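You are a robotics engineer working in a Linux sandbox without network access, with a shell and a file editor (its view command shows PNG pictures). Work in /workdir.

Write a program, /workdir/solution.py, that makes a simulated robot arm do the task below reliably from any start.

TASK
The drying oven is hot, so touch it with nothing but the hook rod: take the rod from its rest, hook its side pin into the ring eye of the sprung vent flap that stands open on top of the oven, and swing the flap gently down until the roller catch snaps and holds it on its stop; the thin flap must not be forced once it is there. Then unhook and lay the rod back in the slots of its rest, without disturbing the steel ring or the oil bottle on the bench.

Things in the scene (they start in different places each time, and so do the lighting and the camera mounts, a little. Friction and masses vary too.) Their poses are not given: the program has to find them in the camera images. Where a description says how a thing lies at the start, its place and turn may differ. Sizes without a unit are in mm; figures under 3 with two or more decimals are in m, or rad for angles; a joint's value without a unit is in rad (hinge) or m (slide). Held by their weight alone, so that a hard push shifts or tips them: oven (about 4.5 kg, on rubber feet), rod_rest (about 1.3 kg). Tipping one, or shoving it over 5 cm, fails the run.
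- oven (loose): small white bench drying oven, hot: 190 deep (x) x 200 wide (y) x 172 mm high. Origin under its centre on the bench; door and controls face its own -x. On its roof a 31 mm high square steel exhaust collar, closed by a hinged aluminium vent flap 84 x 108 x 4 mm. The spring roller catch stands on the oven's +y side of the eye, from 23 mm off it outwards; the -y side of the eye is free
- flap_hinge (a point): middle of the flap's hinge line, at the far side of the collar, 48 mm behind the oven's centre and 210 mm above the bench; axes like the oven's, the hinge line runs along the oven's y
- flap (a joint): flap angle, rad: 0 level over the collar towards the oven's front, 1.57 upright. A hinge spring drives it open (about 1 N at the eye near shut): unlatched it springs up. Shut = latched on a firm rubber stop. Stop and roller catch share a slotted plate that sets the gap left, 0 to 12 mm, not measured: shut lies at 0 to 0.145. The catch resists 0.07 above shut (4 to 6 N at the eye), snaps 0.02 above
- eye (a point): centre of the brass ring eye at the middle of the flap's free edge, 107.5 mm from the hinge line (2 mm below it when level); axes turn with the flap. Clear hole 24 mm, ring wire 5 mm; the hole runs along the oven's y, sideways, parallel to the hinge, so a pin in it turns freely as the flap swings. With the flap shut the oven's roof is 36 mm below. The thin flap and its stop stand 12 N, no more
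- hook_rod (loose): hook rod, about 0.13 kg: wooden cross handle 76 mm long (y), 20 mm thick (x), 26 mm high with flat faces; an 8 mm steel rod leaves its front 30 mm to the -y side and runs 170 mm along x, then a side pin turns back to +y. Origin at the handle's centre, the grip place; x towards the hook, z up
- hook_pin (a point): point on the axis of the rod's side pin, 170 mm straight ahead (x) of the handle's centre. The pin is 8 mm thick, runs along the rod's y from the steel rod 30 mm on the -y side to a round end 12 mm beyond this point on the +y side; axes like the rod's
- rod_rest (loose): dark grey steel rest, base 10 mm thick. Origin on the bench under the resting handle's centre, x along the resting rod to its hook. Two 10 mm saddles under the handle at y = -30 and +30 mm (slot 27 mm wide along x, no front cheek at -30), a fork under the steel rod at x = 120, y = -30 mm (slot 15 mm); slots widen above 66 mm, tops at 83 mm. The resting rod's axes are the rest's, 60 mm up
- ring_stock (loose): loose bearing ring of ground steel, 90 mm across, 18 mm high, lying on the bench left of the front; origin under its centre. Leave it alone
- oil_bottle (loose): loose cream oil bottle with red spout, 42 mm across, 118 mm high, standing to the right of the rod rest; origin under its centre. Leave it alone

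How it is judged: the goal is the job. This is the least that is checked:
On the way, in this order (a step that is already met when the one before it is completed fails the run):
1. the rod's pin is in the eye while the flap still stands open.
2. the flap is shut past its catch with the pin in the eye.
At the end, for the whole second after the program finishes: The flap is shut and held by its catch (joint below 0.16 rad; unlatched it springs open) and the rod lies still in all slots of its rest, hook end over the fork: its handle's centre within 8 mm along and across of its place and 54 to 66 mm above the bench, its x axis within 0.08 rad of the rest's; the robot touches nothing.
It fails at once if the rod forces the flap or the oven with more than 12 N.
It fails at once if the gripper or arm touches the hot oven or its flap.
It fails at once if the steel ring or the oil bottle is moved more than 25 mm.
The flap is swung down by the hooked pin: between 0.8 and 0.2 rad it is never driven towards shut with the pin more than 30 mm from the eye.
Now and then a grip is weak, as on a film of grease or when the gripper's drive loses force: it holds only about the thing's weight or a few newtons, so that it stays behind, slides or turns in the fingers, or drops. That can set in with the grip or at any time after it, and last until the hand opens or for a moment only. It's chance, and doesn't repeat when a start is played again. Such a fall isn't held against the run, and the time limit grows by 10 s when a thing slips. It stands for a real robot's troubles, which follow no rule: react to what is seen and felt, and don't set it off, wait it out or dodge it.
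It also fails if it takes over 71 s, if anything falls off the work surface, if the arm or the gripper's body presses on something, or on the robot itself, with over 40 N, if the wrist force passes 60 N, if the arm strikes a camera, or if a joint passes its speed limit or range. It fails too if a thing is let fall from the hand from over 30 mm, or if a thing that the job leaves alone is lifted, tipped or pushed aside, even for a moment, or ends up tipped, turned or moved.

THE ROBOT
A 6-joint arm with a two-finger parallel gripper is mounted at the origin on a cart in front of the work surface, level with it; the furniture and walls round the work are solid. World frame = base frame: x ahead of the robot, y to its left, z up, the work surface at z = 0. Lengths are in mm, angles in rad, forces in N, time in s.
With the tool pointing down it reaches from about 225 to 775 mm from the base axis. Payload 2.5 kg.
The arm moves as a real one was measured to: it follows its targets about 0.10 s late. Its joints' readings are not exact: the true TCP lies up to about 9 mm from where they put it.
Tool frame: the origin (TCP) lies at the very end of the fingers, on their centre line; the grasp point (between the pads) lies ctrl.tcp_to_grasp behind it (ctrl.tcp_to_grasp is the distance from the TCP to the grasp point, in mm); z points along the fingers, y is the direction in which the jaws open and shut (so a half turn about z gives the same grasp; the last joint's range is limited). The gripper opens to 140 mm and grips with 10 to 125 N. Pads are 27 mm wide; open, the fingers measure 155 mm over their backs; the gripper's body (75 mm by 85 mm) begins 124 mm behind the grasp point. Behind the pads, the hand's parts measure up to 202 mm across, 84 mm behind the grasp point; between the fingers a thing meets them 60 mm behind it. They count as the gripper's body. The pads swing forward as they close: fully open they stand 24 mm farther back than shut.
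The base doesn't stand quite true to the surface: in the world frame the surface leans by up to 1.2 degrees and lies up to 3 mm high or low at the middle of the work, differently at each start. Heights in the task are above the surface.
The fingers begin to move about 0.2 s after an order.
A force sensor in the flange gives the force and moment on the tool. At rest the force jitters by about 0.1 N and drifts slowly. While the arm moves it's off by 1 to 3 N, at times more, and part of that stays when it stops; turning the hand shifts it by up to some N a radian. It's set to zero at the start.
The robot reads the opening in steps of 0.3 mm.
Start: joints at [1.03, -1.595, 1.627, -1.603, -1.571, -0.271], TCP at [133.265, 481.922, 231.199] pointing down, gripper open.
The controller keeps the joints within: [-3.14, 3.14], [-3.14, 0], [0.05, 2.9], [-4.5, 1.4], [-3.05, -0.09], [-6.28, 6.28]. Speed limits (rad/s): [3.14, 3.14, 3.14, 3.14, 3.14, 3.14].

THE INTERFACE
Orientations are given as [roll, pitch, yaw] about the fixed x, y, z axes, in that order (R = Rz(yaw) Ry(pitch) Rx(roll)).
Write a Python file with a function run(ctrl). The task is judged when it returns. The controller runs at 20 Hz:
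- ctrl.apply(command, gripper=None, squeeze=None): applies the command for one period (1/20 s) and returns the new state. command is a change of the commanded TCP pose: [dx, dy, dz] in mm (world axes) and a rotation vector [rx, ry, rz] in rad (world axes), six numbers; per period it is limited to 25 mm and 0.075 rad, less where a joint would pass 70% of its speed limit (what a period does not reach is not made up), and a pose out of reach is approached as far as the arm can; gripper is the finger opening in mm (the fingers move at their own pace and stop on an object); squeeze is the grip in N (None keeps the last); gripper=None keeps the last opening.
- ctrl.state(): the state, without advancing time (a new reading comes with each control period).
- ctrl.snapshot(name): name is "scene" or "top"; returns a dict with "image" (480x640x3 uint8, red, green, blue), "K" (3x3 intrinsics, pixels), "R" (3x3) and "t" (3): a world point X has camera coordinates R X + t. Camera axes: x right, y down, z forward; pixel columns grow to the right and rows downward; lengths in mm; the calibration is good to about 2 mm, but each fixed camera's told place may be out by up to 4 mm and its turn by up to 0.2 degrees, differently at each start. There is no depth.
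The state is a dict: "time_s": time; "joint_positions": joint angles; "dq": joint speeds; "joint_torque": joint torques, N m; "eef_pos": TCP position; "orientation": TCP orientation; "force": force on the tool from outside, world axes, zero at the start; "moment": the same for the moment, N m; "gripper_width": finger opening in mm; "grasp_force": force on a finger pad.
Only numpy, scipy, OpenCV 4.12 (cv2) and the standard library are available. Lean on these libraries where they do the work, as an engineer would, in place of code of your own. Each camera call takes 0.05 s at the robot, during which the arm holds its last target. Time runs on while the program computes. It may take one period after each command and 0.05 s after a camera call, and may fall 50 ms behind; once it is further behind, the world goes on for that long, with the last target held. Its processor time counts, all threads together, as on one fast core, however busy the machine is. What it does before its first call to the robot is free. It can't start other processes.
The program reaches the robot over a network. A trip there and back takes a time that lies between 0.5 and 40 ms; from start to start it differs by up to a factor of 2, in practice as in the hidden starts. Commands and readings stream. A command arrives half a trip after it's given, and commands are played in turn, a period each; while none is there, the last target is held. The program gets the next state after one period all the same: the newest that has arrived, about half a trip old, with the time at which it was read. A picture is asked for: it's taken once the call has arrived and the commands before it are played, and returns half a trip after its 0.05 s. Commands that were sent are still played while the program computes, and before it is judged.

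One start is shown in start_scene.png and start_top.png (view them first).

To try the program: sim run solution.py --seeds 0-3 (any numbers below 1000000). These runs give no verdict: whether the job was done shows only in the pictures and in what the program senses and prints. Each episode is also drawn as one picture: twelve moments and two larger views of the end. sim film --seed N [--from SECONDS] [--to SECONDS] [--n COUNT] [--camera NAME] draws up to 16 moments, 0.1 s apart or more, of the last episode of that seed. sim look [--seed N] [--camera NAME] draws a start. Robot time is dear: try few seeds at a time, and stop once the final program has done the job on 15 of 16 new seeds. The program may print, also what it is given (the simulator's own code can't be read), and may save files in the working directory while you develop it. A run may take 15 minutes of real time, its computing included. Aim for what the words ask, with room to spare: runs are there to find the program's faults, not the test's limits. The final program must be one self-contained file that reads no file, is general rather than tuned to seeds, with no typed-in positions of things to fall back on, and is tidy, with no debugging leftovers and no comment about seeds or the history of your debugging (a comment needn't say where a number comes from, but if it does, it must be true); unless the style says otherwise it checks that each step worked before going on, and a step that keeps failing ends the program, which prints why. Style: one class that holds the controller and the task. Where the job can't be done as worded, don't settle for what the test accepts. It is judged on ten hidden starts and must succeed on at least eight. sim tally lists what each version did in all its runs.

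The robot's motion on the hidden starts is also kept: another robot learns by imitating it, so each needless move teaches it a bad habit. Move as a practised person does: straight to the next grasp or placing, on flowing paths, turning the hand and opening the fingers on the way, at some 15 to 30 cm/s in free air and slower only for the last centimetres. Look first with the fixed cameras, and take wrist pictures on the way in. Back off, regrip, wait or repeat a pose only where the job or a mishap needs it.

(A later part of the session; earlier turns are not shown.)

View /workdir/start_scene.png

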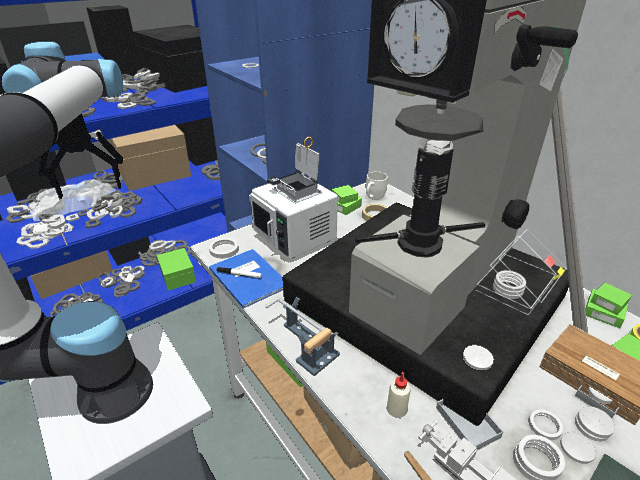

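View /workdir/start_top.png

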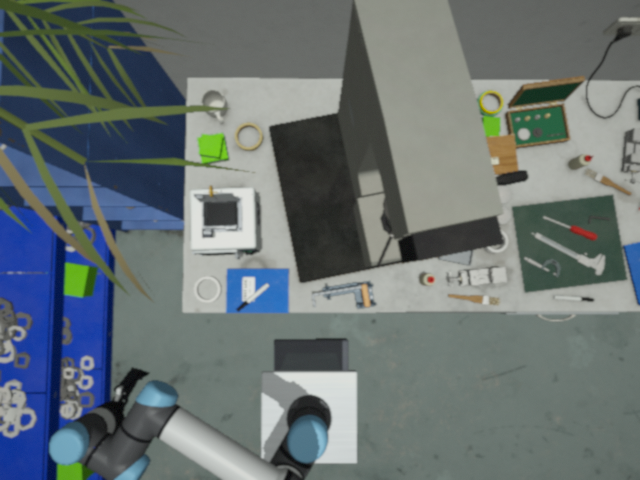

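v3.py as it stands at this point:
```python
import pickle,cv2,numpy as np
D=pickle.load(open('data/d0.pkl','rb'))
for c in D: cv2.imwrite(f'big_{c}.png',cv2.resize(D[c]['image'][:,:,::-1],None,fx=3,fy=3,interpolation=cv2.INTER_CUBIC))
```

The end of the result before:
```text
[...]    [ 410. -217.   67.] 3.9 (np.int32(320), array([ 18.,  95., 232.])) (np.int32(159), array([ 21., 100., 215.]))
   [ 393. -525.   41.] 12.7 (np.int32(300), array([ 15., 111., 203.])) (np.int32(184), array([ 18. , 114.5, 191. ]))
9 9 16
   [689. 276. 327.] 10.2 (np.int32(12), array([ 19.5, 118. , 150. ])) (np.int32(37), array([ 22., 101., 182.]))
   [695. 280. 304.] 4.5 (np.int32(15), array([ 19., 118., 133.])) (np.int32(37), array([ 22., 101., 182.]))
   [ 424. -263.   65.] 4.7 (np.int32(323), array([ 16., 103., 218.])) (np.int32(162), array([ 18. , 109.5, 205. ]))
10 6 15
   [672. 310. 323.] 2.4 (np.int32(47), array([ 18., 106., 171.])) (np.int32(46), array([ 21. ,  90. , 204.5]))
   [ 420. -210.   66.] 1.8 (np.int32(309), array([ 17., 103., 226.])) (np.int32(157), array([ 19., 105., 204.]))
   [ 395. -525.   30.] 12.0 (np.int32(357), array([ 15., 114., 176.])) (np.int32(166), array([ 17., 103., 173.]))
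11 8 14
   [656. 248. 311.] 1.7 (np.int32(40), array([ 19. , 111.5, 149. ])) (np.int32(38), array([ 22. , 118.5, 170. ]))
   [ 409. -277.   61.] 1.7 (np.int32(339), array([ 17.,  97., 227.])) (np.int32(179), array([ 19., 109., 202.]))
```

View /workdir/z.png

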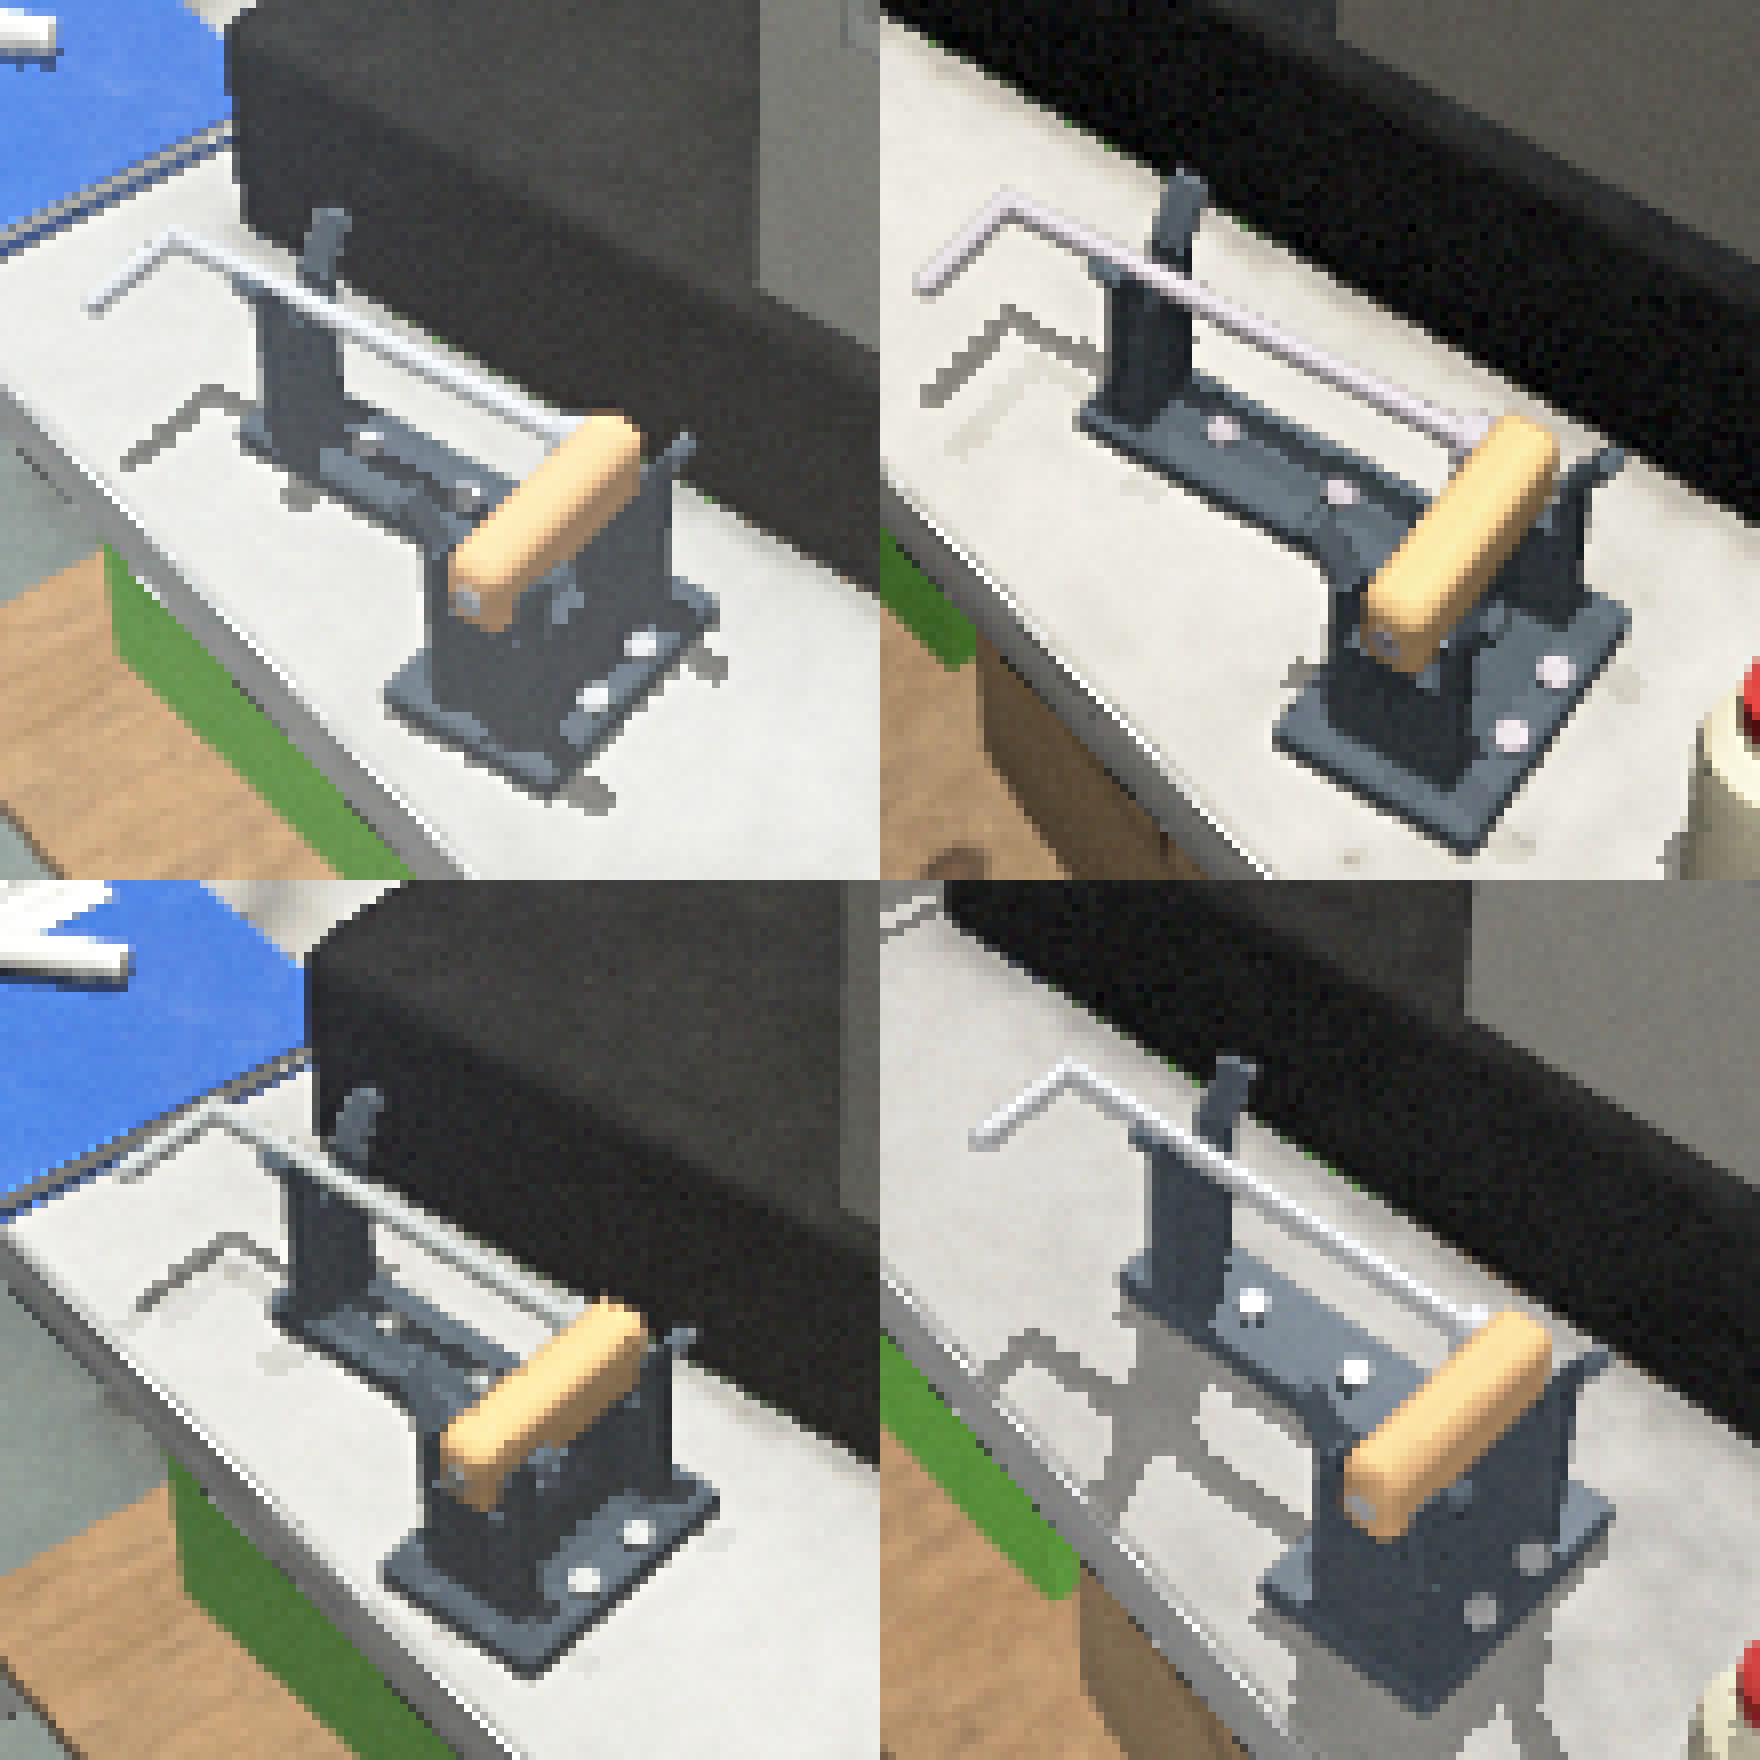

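```bash
cd /workdir; cat > rect.py <<'E'
import pickle,cv2,numpy as np
from scipy.spatial.transform import Rotation as Rot
def face(d,R,p,o,a,b,ra,rb,s=4):
    A,B=np.meshgrid(np.arange(ra[0],ra[1],1/s),np.arange(rb[1],rb[0],-1/s))
    X=(np.array(o,float)+A[...,None]*np.array(a)+B[...,None]*np.array(b))@R.T+p
    q=(X@d['R'].T+d['t'])@d['K'].T
    return cv2.remap(d['image'][:,:,::-1].copy(),(q[...,0]/q[...,2]).astype('f4'),(q[...,1]/q[...,2]).astype('f4'),cv2.INTER_CUBIC).astype(float)
def grid(im,ra,rb,s=4):
    im=np.clip(im,0,255).astype('u1').copy()
    for a in range(-300,400,20):
        if ra[0]<a<ra[1]:
            x=int((a-ra[0])*s)
            for b in range(-300,400,20):
                if rb[0]<b<rb[1]: cv2.circle(im,(x,int((rb[1]-b)*s)),1,(0,0,255),-1)
            cv2.putText(im,str(a),(x-12,12),0,.4,(0,0,255))
    for b in range(-300,400,20):
        if rb[0]<b<rb[1]: cv2.putText(im,str(b),(0,int((rb[1]-b)*s)+4),0,.4,(0,0,255))
    return im
def sheet(items):
    F=[('scene',(-95,0,0),(0,1,0),(0,0,1),(-110,110),(-10,210)),('scene',(0,-100,0),(1,0,0),(0,0,1),(-110,110),(-10,210)),
       ('top',(0,0,203),(1,0,0),(0,1,0),(-110,110),(-110,110)),('scene',(0,0,203),(1,0,0),(0,1,0),(-110,110),(-110,110))]
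    o=[grid(np.mean([face(D[f[0]],R,p,*f[1:]) for D,R,p in items],0),*f[4:]) for f in F]
    cv2.imwrite('z.png',np.vstack([np.hstack(o[:2]),np.hstack(o[2:])]))
if __name__=='__main__':
    sheet([(pickle.load(open('data/d0.pkl','rb')),Rot.from_euler('z',-.025).as_matrix(),np.array([637,243,5.]))])
E
python3 rect.py
```

View /workdir/z.png

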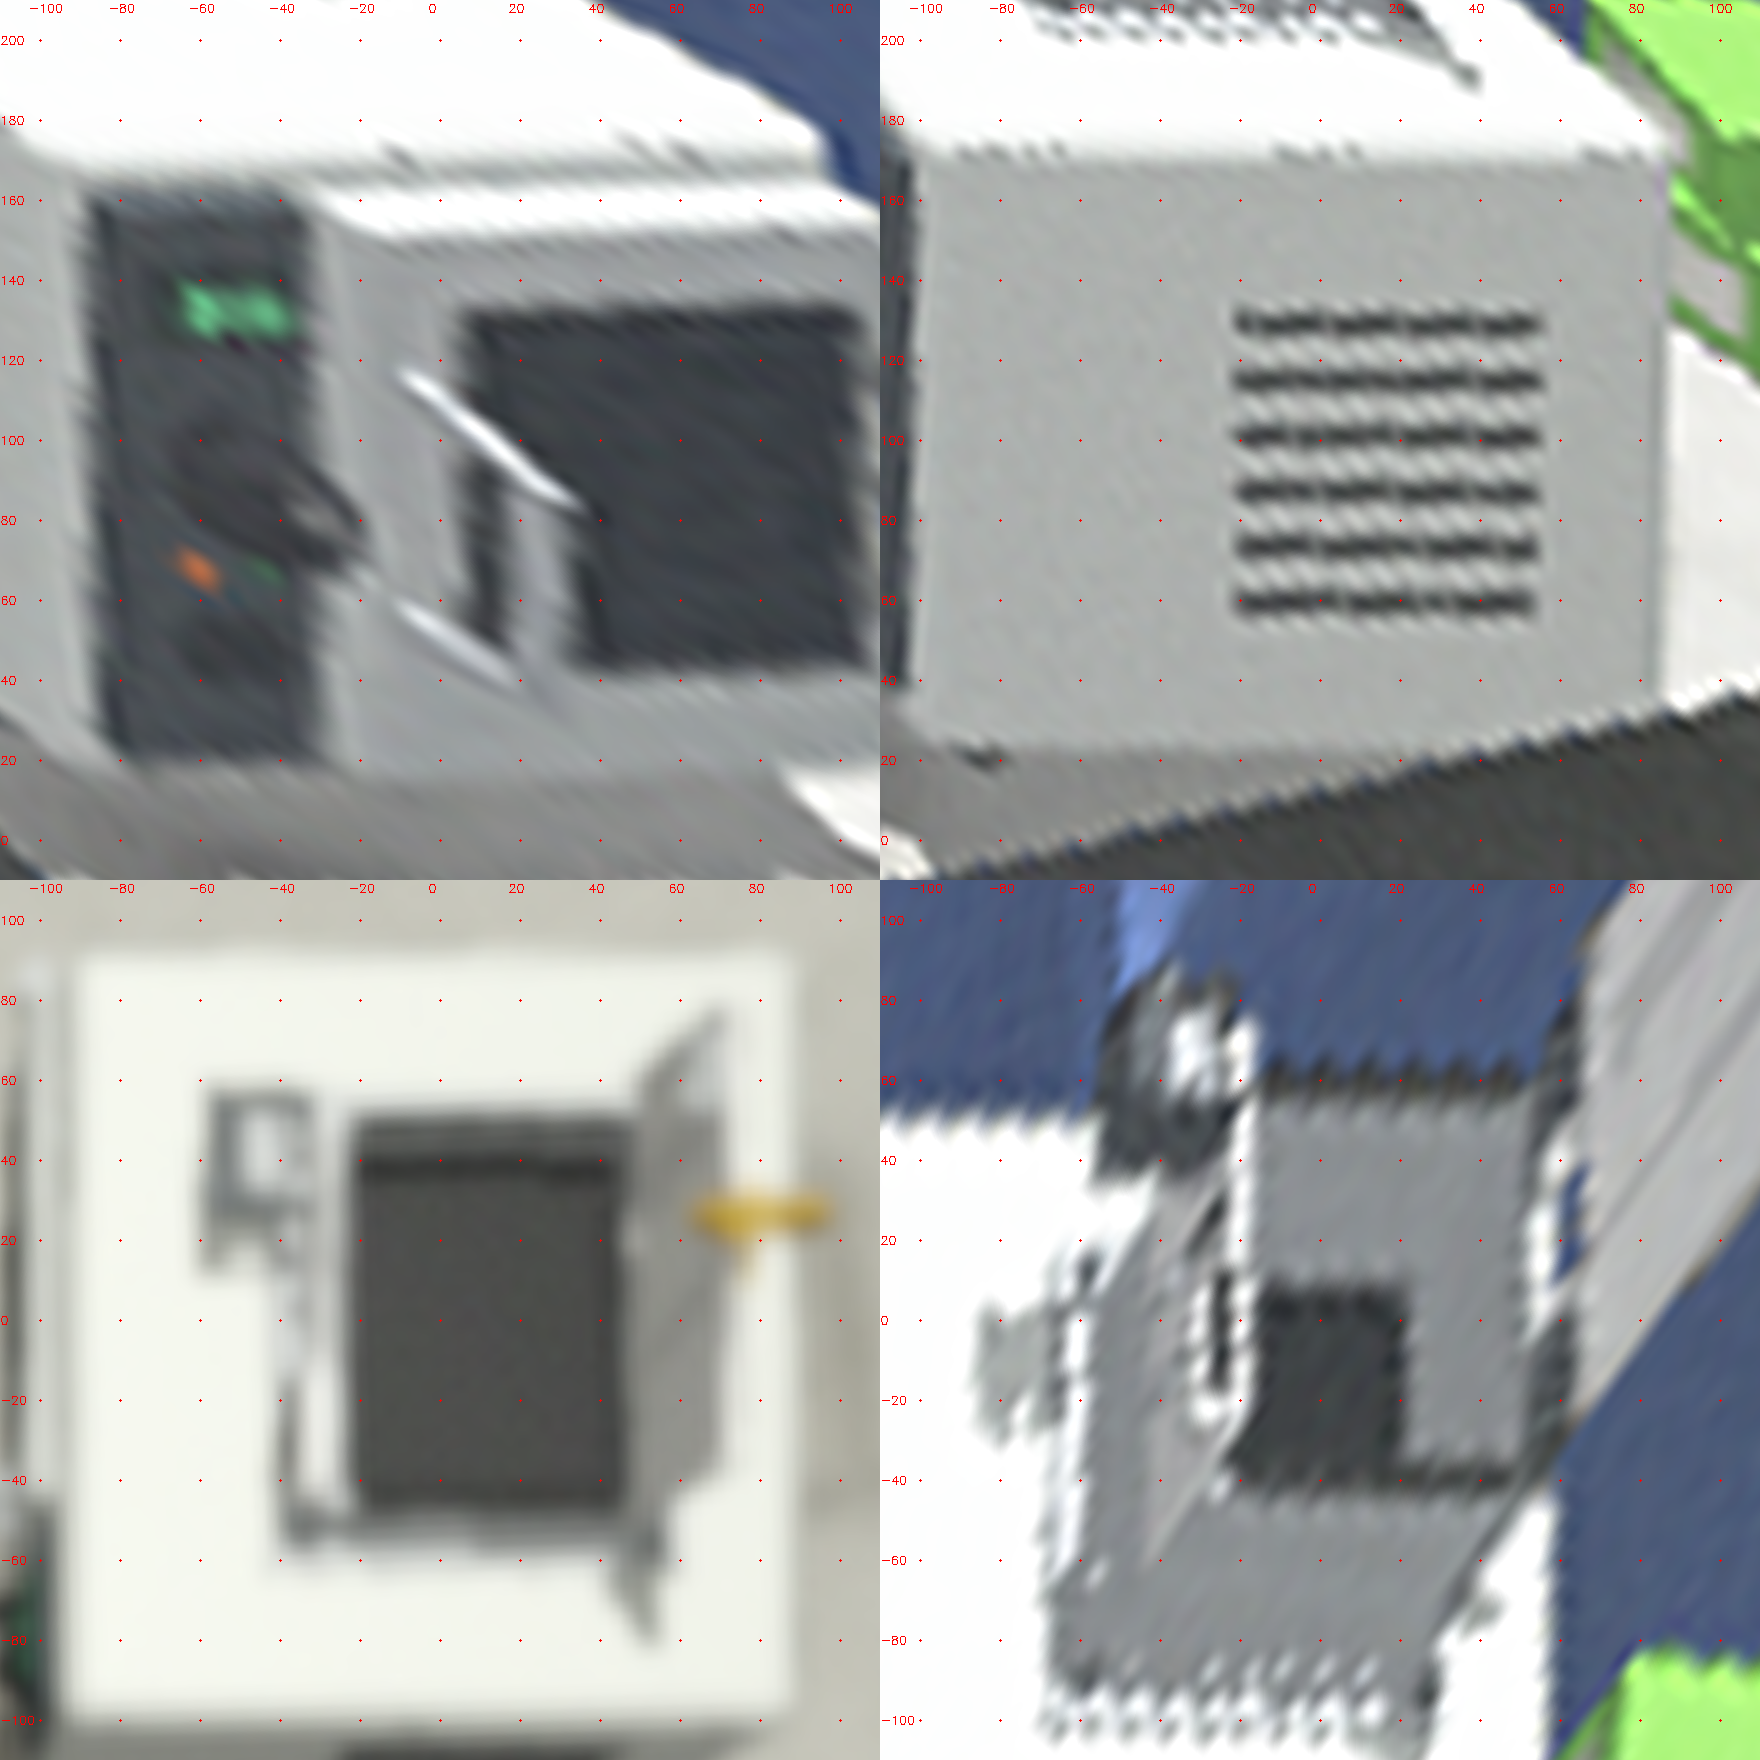

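```bash
cd /workdir; cat > vis.py <<'E'
import itertools
from collections import namedtuple

import cv2
import numpy as np
from scipy.ndimage import correlate1d
from scipy.optimize import least_squares
from scipy.spatial.transform import Rotation

cv2.setNumThreads(1)
X, Y, Z = np.eye(3)
CAMERAS = ("scene", "top")

HINGE = np.array([48.0, 0.0, 210.0])
EYE = np.array([-107.5, 0.0, -2.0])
PIN = np.array([170.0, 0.0, 0.0])
REST_HEIGHT = 60.0


def frame(position, turn=(0.0, 0.0, 0.0)):
    """Homogeneous transform from a position and a rotation vector."""
    T = np.eye(4)
    T[:3, :3] = cv2.Rodrigues(np.array(turn, float))[0]
    T[:3, 3] = position
    return T


def place(T, points):
    return points @ T[:3, :3].T + T[:3, 3]


def flap_frame(oven, angle):
    return oven @ frame(HINGE, angle * Y)


Probes = namedtuple("Probes", "camera channel kind part points along bright radius")
STEP = np.array([-1, -1, -1, 0, 1, 1, 1]) / 3
RIDGE = np.array([-1, -1, -1, 0, 0, 0, 1.2, 1.2, 1.2, 1.2, 1.2, 0, 0, 0, -1, -1, -1]) / 6
KERNELS = {"step": STEP, "ridge": RIDGE}


def line(camera, channel, part, start, end, bright=None, radius=0.0, spacing=8.0):
    start, end = np.array(start, float), np.array(end, float)
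    length = np.linalg.norm(end - start)
    points = np.linspace(start, end, max(2, round(length / spacing)))
    along = np.tile((end - start) / length, (len(points), 1))
    kind = "ridge" if bright is None else "step"
    bright = np.tile(Z if bright is None else bright, (len(points), 1))
    return Probes(camera, channel, kind, part, points, along, bright, np.full(len(points), radius))


def ring(camera, part):
    a = np.radians(np.linspace(-140, 140, 20))[:, None]
    out = -np.cos(a) * X + np.sin(a) * Z
    return Probes(camera, "warm", "ridge", part, EYE + 14.5 * out, np.cross(out, Y), out, np.zeros(len(a)))


def merged(groups):
    bins = {}
    for g in groups:
        bins.setdefault(g[:4], []).append(g[4:])
    return [Probes(*key, *map(np.concatenate, zip(*rows))) for key, rows in bins.items()]


def make_view(shot):
    rgb = shot["image"].astype(np.float32)
    red, _, blue = cv2.split(rgb)
    K, R, t = (np.asarray(shot[k], float) for k in "KRt")
    return {"image": shot["image"], "P": K @ np.c_[R, t], "focal": K[0, 0], "origin": -R.T @ t,
            "grey": cv2.cvtColor(rgb, cv2.COLOR_RGB2GRAY), "red": red,
            "warm": 400 * np.maximum(red - blue, 0) / (red + blue + 60)}


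def project(view, points):
    q = points @ view["P"][:, :3].T + view["P"][:, 3]
    return q[..., :2] / q[..., 2:]


def shifted(view, shift):
    return {**view, "P": np.array([[1, 0, shift[0]], [0, 1, shift[1]], [0, 0, 1]]) @ view["P"]}


def warm_spots(views):
    """Wood or brass coloured blobs that both cameras see: (position, area, top-view direction)"""
    blobs = []
    for name in CAMERAS:
        hsv = cv2.cvtColor(cv2.GaussianBlur(views[name]["image"], (0, 0), 0.6), cv2.COLOR_RGB2HSV)
        mask = cv2.morphologyEx(cv2.inRange(hsv, (10, 60, 90), (28, 255, 255)), cv2.MORPH_CLOSE, np.ones((5, 5), np.uint8))
        _, _, stats, centres = cv2.connectedComponentsWithStats(mask)
        blobs.append([(c, s[4]) for c, s in zip(centres, stats) if 12 < s[4] < 900])
    spots = []
    for (a, _), (b, area) in itertools.product(*blobs):
        h = cv2.triangulatePoints(views["scene"]["P"], views["top"]["P"], a, b)[:, 0]
        p = h[:3] / h[3]
        miss = np.linalg.norm(project(views["scene"], p) - a) + np.linalg.norm(project(views["top"], p) - b)
        if miss < 8 and np.hypot(*p[:2]) < 950 and -20 < p[2] < 400:
            spots.append((p, area * (np.linalg.norm(p - views["top"]["origin"]) / views["top"]["focal"]) ** 2))
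    return spots


def sight(view, g, T):
    points = place(T, g.points)
    uv = project(view, points)
    along = project(view, place(T, g.points + g.along)) - uv
    normal = along[:, ::-1] * [1, -1] / np.linalg.norm(along, axis=1, keepdims=True)
    normal *= np.where(np.sum(normal * (project(view, place(T, g.points + g.bright)) - uv), 1) < 0, -1, 1)[:, None]
    rim = g.radius * view["focal"] / np.linalg.norm(points - view["origin"], axis=1)
    return uv - rim[:, None] * normal, normal, rim


def responses(view, g, uv, normal, reach):
    kernel = KERNELS[g.kind]
    pad = len(kernel) // 2
    steps = np.arange(-2 * reach - pad, 2 * reach + pad + 1) / 2
    at = (uv[:, None] + steps[:, None] * normal[:, None]).astype(np.float32)
    profile = cv2.remap(view[g.channel], at, None, cv2.INTER_LINEAR)
    return correlate1d(profile, kernel, axis=1)[:, pad:-pad]


def match(view, g, T, reach):
    uv, normal, rim = sight(view, g, T)
    r = responses(view, g, uv, normal, reach + 0.5)
    steps = np.arange(-2 * reach, 2 * reach + 1) / 2
    inner = r[:, 1:-1]
    peaks = np.where((inner >= r[:, :-2]) & (inner > r[:, 2:]), inner, 0)
    k = np.argmax(peaks * np.exp(-0.5 * (steps / reach) ** 2), axis=1)
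    rows = np.arange(len(k))
    a, b, c = (r[rows, k + i] for i in range(3))
    offset = steps[k] + np.clip(0.25 * (c - a) / np.maximum(2 * b - a - c, 1e-3), -0.25, 0.25)
    weight = np.clip((peaks[rows, k] - 6) / 24, 0, 1)
    return normal, np.sum(uv * normal, 1) + rim + offset, weight, offset


def support(views, groups, parts, reach=1):
    total = []
    for g in groups:
        view = views[g.camera]
        uv, normal, _ = sight(view, g, parts[g.part])
        total.append(np.clip(responses(view, g, uv, normal, reach).max(1) / 40, 0, 1))
    return np.concatenate(total).mean()


def fit(views, groups, parts_of, spread, shift_spread, reaches=(4, 2, 1.5)):
    n = len(spread)
    scale = np.r_[spread, [shift_spread] * 4]
    x = np.zeros(n + 4)

    def unpack(x):
        v = x * scale
        return parts_of(v[:n]), dict(zip(CAMERAS, v[n:].reshape(2, 2)))

    def errors(x, found):
        parts, shifts = unpack(x)
        return np.concatenate([
            np.sum((project(views[g.camera], place(parts[g.part], g.points)) + shifts[g.camera]) * normal, 1) - at
            for g, (normal, at, _, _) in zip(groups, found)])

    for reach in reaches:
        parts, shifts = unpack(x)
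        found = [match(shifted(views[g.camera], shifts[g.camera]), g, parts[g.part], reach) for g in groups]
        seen = np.concatenate([f[2] for f in found])
        soft = reach / 3

        def cost(x):
            e = errors(x, found)
            return np.r_[np.sqrt(seen) * e / (1 + (e / soft) ** 2) ** 0.3 / 0.8, x]

        x = least_squares(cost, x, method="lm", max_nfev=4 * (len(x) + 1) , ftol=1e-2).x
    agree = np.mean(seen * (np.abs(errors(x, found)) < 1))
    return x[:n] * spread, unpack(x)[1], agree


OVEN_LINES = [
    line("top", "grey", "body", (-70, 92, 164), (70, 92, 164), -Y, 8, 12),
    line("top", "grey", "body", (-70, -98, 170), (70, -98, 170), Y, 0, 12),
    line("top", "grey", "body", (87, -80, 164), (87, -20, 164), -X, 8, 12),
    line("top", "grey", "body", (-93, -80, 170), (-93, 80, 170), X, 0, 12),
    line("top", "grey", "body", (-22, -40, 203), (-22, 40, 203), -X),
    line("top", "grey", "body", (-14, 52, 203), (35, 52, 203), Y),
    line("scene", "red", "body", (-80, 92, 164), (-40, 92, 164), -Z, 8),
    line("scene", "grey", "body", (-75, -98, 170), (75, -98, 170), Z, 0, 12),
    line("scene", "grey", "body", (-95, -89, 35), (-95, -89, 150), -Y, 0, 12),
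    line("scene", "grey", "body", (-95, -31, 100), (-95, -31, 150), Y, 0, 12),
    line("scene", "grey", "body", (-95, -80, 162), (-95, -42, 162), Z),
    line("scene", "grey", "body", (-107, 0, 139), (-107, 70, 139), Z),
    line("scene", "grey", "body", (-107, 25, 48), (-107, 75, 48), -Z),
    line("scene", "red", "flap", (-20, 54, -2), (-80, 54, -2), -Y, 0, 6),
    line("scene", "red", "flap", (-20, -54, 2), (-80, -54, 2), Y, 0, 6),
    line("scene", "red", "flap", (-88, -48, 2), (-88, -15, 2), X),
    ring("scene", "flap"),
    line("top", "warm", "flap", EYE - 10 * Z, EYE + 10 * Z, spacing=3),
    line("top", "warm", "flap", EYE + 14 * Z - Y, EYE + 14 * Z + Y, -Z, 2),
    line("top", "warm", "flap", EYE - 14 * Z - Y, EYE - 14 * Z + Y, Z, 2),
]


def find_oven(views, spots):
    groups = merged(OVEN_LINES)
    eyes = [p for p, area in spots if 270 < p[2] < 350 and area < 800]

    def guess(eye, yaw, angle):
        turn = frame((0, 0, 0), yaw * Z)
        oven = frame(eye - place(flap_frame(turn, angle), EYE), yaw * Z)
        return {"body": oven, "flap": flap_frame(oven, angle), "angle": angle}

    start = max((guess(*g) for g in itertools.product(eyes, np.arange(-0.5, 0.51, 0.1), np.arange(1.25, 1.96, 0.1))),
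                key=lambda parts: support(views, groups, parts, 2))

    def parts_of(v):
        oven = start["body"] @ frame(v[:3], v[3:6])
        return {"body": oven, "flap": flap_frame(oven, start["angle"] + v[6]), "angle": start["angle"] + v[6]}

    v, shifts, agree = fit(views, groups, parts_of, [20, 20, 10, 0.012, 0.012, 0.2, 0.2], 1.0, (4, 3, 2, 1.5))
    return parts_of(v), shifts, agree


def rod_lines(views, rod):
    groups = []
    half, bevel = np.array([10.0, 38.0, 13.0]), 4.0
    for name in CAMERAS:
        groups += [line(name, "grey", "rod", (30, -30, 0), (162, -30, 0), spacing=6),
                   line(name, "grey", "rod", (170, -22, 0), (170, 8, 0), spacing=4)]
        eye = place(np.linalg.inv(rod), views[name]["origin"])
        for i, j, k in ((0, 1, 2), (1, 2, 0), (2, 0, 1)):
            for sign in (1, -1):
                middle = np.zeros(3)
                middle[j] = sign * np.sign(eye[j]) * (half[j] - bevel)
                middle[k] = -sign * np.sign(eye[k]) * (half[k] - bevel)
                run = np.eye(3)[i] * (half[i] - bevel - 2)
                groups.append(line(name, "warm", "rod", middle - run, middle + run, -middle / np.linalg.norm(middle), bevel, 6))
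    return merged(groups)


def fit_rod(views, rod, spread, shift_spread, reaches=(4, 2, 1.5)):
    v, shifts, agree = fit(views, rod_lines(views, rod), lambda v: {"rod": rod @ frame(v[:3], v[3:])}, spread, shift_spread, reaches)
    return rod @ frame(v[:3], v[3:]), shifts, agree


def find_rod(views, spots):
    handles = [p for p, area in spots if abs(p[2] - REST_HEIGHT) < 25 and 900 < area < 2600]
    guesses = [frame(p, yaw * Z) for p in handles for yaw in np.arange(0, 2 * np.pi, 0.08)]
    rod = max(guesses, key=lambda T: support(views, rod_lines(views, T), {"rod": T}, 2))
    return fit_rod(views, rod, [10, 10, 10, 0.012, 0.012, 0.1], 1.0)
E
cat > t1.py <<'E'
from vis import *
import pickle,time,rect
def draw(views,groups,parts,shifts,c,r,f):
    out=[]
    for n in CAMERAS:
        v=shifted(views[n],shifts[n]);u0=project(v,c).astype(int)-r
        im=cv2.resize(cv2.copyMakeBorder(v['image'],200,200,200,200,0)[u0[1]+200:u0[1]+200+2*r,u0[0]+200:u0[0]+200+2*r,::-1],None,fx=f,fy=f,interpolation=cv2.INTER_CUBIC)
        for g in groups:
            if g.camera==n:
                for p in sight(v,g,parts[g.part])[0]: cv2.circle(im,tuple(((p-u0+.5)*f).astype(int).tolist()),1,(0,0,255),-1)
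        out.append(im)
    return np.hstack(out)
if __name__=='__main__':
  items=[];A=[];B=[];offs=[]
  for i in range(12):
    D=pickle.load(open(f'data/d{i}.pkl','rb'));t=time.process_time()
    V={n:make_view(D[n]) for n in D};sp=warm_spots(V);t1=time.process_time()
    P,sh,ag=find_oven(V,sp);t2=time.process_time()
    rod,sh2,ag2=find_rod(V,sp);t3=time.process_time()
    print(i,P['body'][:3,3].round(1),Rotation.from_matrix(P['body'][:3,:3]).as_euler('xyz').round(3),round(P['angle'],3),np.r_[sh['scene'],sh['top']].round(1),round(ag,2),'|',rod[:3,3].round(1),Rotation.from_matrix(rod[:3,:3]).as_euler('xyz').round(3),round(ag2,2),np.diff([t,t1,t2,t3]).round(2))
    offs.append([np.median(match(shifted(V[g.camera],sh[g.camera]),g,P[g.part],2)[3]) for g in OVEN_LINES])
    A.append(draw(V,OVEN_LINES,P,sh,place(P['body'],np.array([0,0,190.])),64,5));B.append(draw(V,rod_lines(V,rod),{'rod':rod},sh2,place(rod,np.array([80,0,0.])),53,6))
  for g,m,s in zip(OVEN_LINES,np.mean(offs,0),np.std(offs,0)): print(g[:4],g.points[0].round(),round(m,2),round(s,2))
  cv2.imwrite('z.png',np.vstack([np.hstack([A[i][:636,:1272],][:1]) for i in (1,6,8)]));cv2.imwrite('z2.png',np.vstack([B[i] for i in (2,7,11)]))
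E
python3 t1.py
```

View /workdir/z.png

View /workdir/z2.png

```text
0 [638.4 247.5   6.1] [ 0.009 -0.003 -0.023] 1.699 [-0.1 -0.7  0.6  0.5] 0.72 | [ 413.9 -191.1   64.8] [-0.002 -0.022  1.82 ] 0.8 [0.02 0.07 0.07]
1 [643.7 230.8  -4. ] [-0.004 -0.003 -0.066] 1.544 [ 1.4 -0.7  0.2  1.7] 0.77 | [ 429.2 -262.    60.5] [-1.000e-03 -6.000e-03  1.674e+00] 0.83 [0.01 0.07 0.14]
2 [635.1 251.3   3.7] [ 0.011 -0.007 -0.156] 1.608 [-0.3 -0.3  0.4 -0.2] 0.78 | [ 427.3 -289.2   59.9] [-0.    -0.005  1.776] 0.72 [0.01 0.07 0.07]
3 [613.3 258.    1.2] [-0.005 -0.006  0.13 ] 1.456 [-0.  -0.1  0.3  0.1] 0.75 | [ 408.6 -335.2   62. ] [-1.000e-03 -1.800e-02  1.707e+00] 0.74 [0.01 0.06 0.07]
4 [631.1 223.8   2.2] [-0.002  0.009 -0.011] 1.656 [-0.2 -0.1  0.3  0.2] 0.72 | [ 407.8 -306.2   68. ] [-1.00e-03 -1.70e-02  1.76e+00] 0.7 [0.01 0.06 0.14]
5 [640.4 305.2   7.8] [0.013 0.001 0.104] 1.415 [ 0.6 -0.1  0.   0.8] 0.72 | [ 423.9 -319.1   61.3] [-0.003 -0.018  1.852] 0.75 [0.01 0.07 0.07]
6 [649.5 250.7   4.6] [ 0.003  0.003 -0.037] 1.74 [ 0.  -0.6  0.7  0.7] 0.66 | [ 424.1 -305.4   71.5] [-1.000e-03 -1.500e-02  1.692e+00] 0.73 [0.01 0.06 0.07]
7 [633.1 296.1   8.5] [ 0.02   0.003 -0.12 ] 1.551 [ 0.1  0.6 -0.4 -0.1] 0.74 | [ 403.5 -162.3   57.8] [-0.002 -0.011  1.75 ] 0.72 [0.01 0.07 0.07]
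8 [621.  274.1   2.1] [0.003 0.006 0.202] 1.694 [ 0.6 -0.3  0.1  0.9] 0.7 | [ 410.9 -217.9   69.1] [-0.002 -0.019  1.761] 0.84 [0.01 0.07 0.13]
9 [637.8 266.2  -1.1] [-0.003  0.003  0.187] 1.655 [-1.  -0.6  1.3 -0.2] 0.74 | [ 424.3 -262.9   65.5] [-1.000e-03 -1.200e-02  1.748e+00] 0.76 [0.01 0.07 0.07]
10 [622.5 316.8   7.3] [ 0.016 -0.    -0.022] 1.603 [ 0.5 -0.4  0.1  0.9] 0.74 | [ 419.5 -210.4   67. ] [-0.002 -0.02   1.827] 0.79 [0.01 0.06 0.07]
11 [624.2 247.   -5.2] [-0.007 -0.014 -0.06 ] 1.462 [ 0.7 -0.3  0.1  0.7] 0.77 | [ 410.4 -277.9   62.4] [-0.003 -0.017  1.777] 0.83 [0.01 0.07 0.13]
('top', 'grey', 'step', 'body') [-70.  92. 164.] -0.3 0.33
('top', 'grey', 'step', 'body') [-70. -98. 170.] -0.32 0.17
('top', 'grey', 'step', 'body') [ 87. -80. 164.] -0.05 0.18
('top', 'grey', 'step', 'body') [-93. -80. 170.] 0.81 0.85
('top', 'grey', 'step', 'body') [-22. -40. 203.] 0.27 0.3
('top', 'grey', 'step', 'body') [-14.  52. 203.] -0.47 0.27
('scene', 'red', 'step', 'body') [-80.  92. 164.] -0.21 0.19
('scene', 'grey', 'step', 'body') [-75. -98. 170.] -1.02 0.35
('scene', 'grey', 'step', 'body') [-95. -89.  35.] 0.01 0.08
('scene', 'grey', 'step', 'body') [-95. -31. 100.] -0.34 0.48
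('scene', 'grey', 'step', 'body') [-95. -80. 162.] 0.19 0.39
('scene', 'grey', 'step', 'body') [-107.    0.  139.] 0.47 0.88
('scene', 'grey', 'step', 'body') [-107.   25.   48.] -0.71 0.8
('scene', 'red', 'step', 'flap') [-20.  54.  -2.] -1.15 0.63
('scene', 'red', 'step', 'flap') [-20. -54.   2.] 1.13 0.18
('scene', 'red', 'step', 'flap') [-88. -48.   2.] -0.15 0.1
('scene', 'warm', 'ridge', 'flap') [-96.   0. -11.] -0.11 0.05
('top', 'warm', 'ridge', 'flap') [-108.    0.  -12.] 0.3 0.21
('top', 'warm', 'step', 'flap') [-108.   -1.   12.] -0.24 0.56
('top', 'warm', 'step', 'flap') [-108.   -1.  -16.] 0.97 0.67
```

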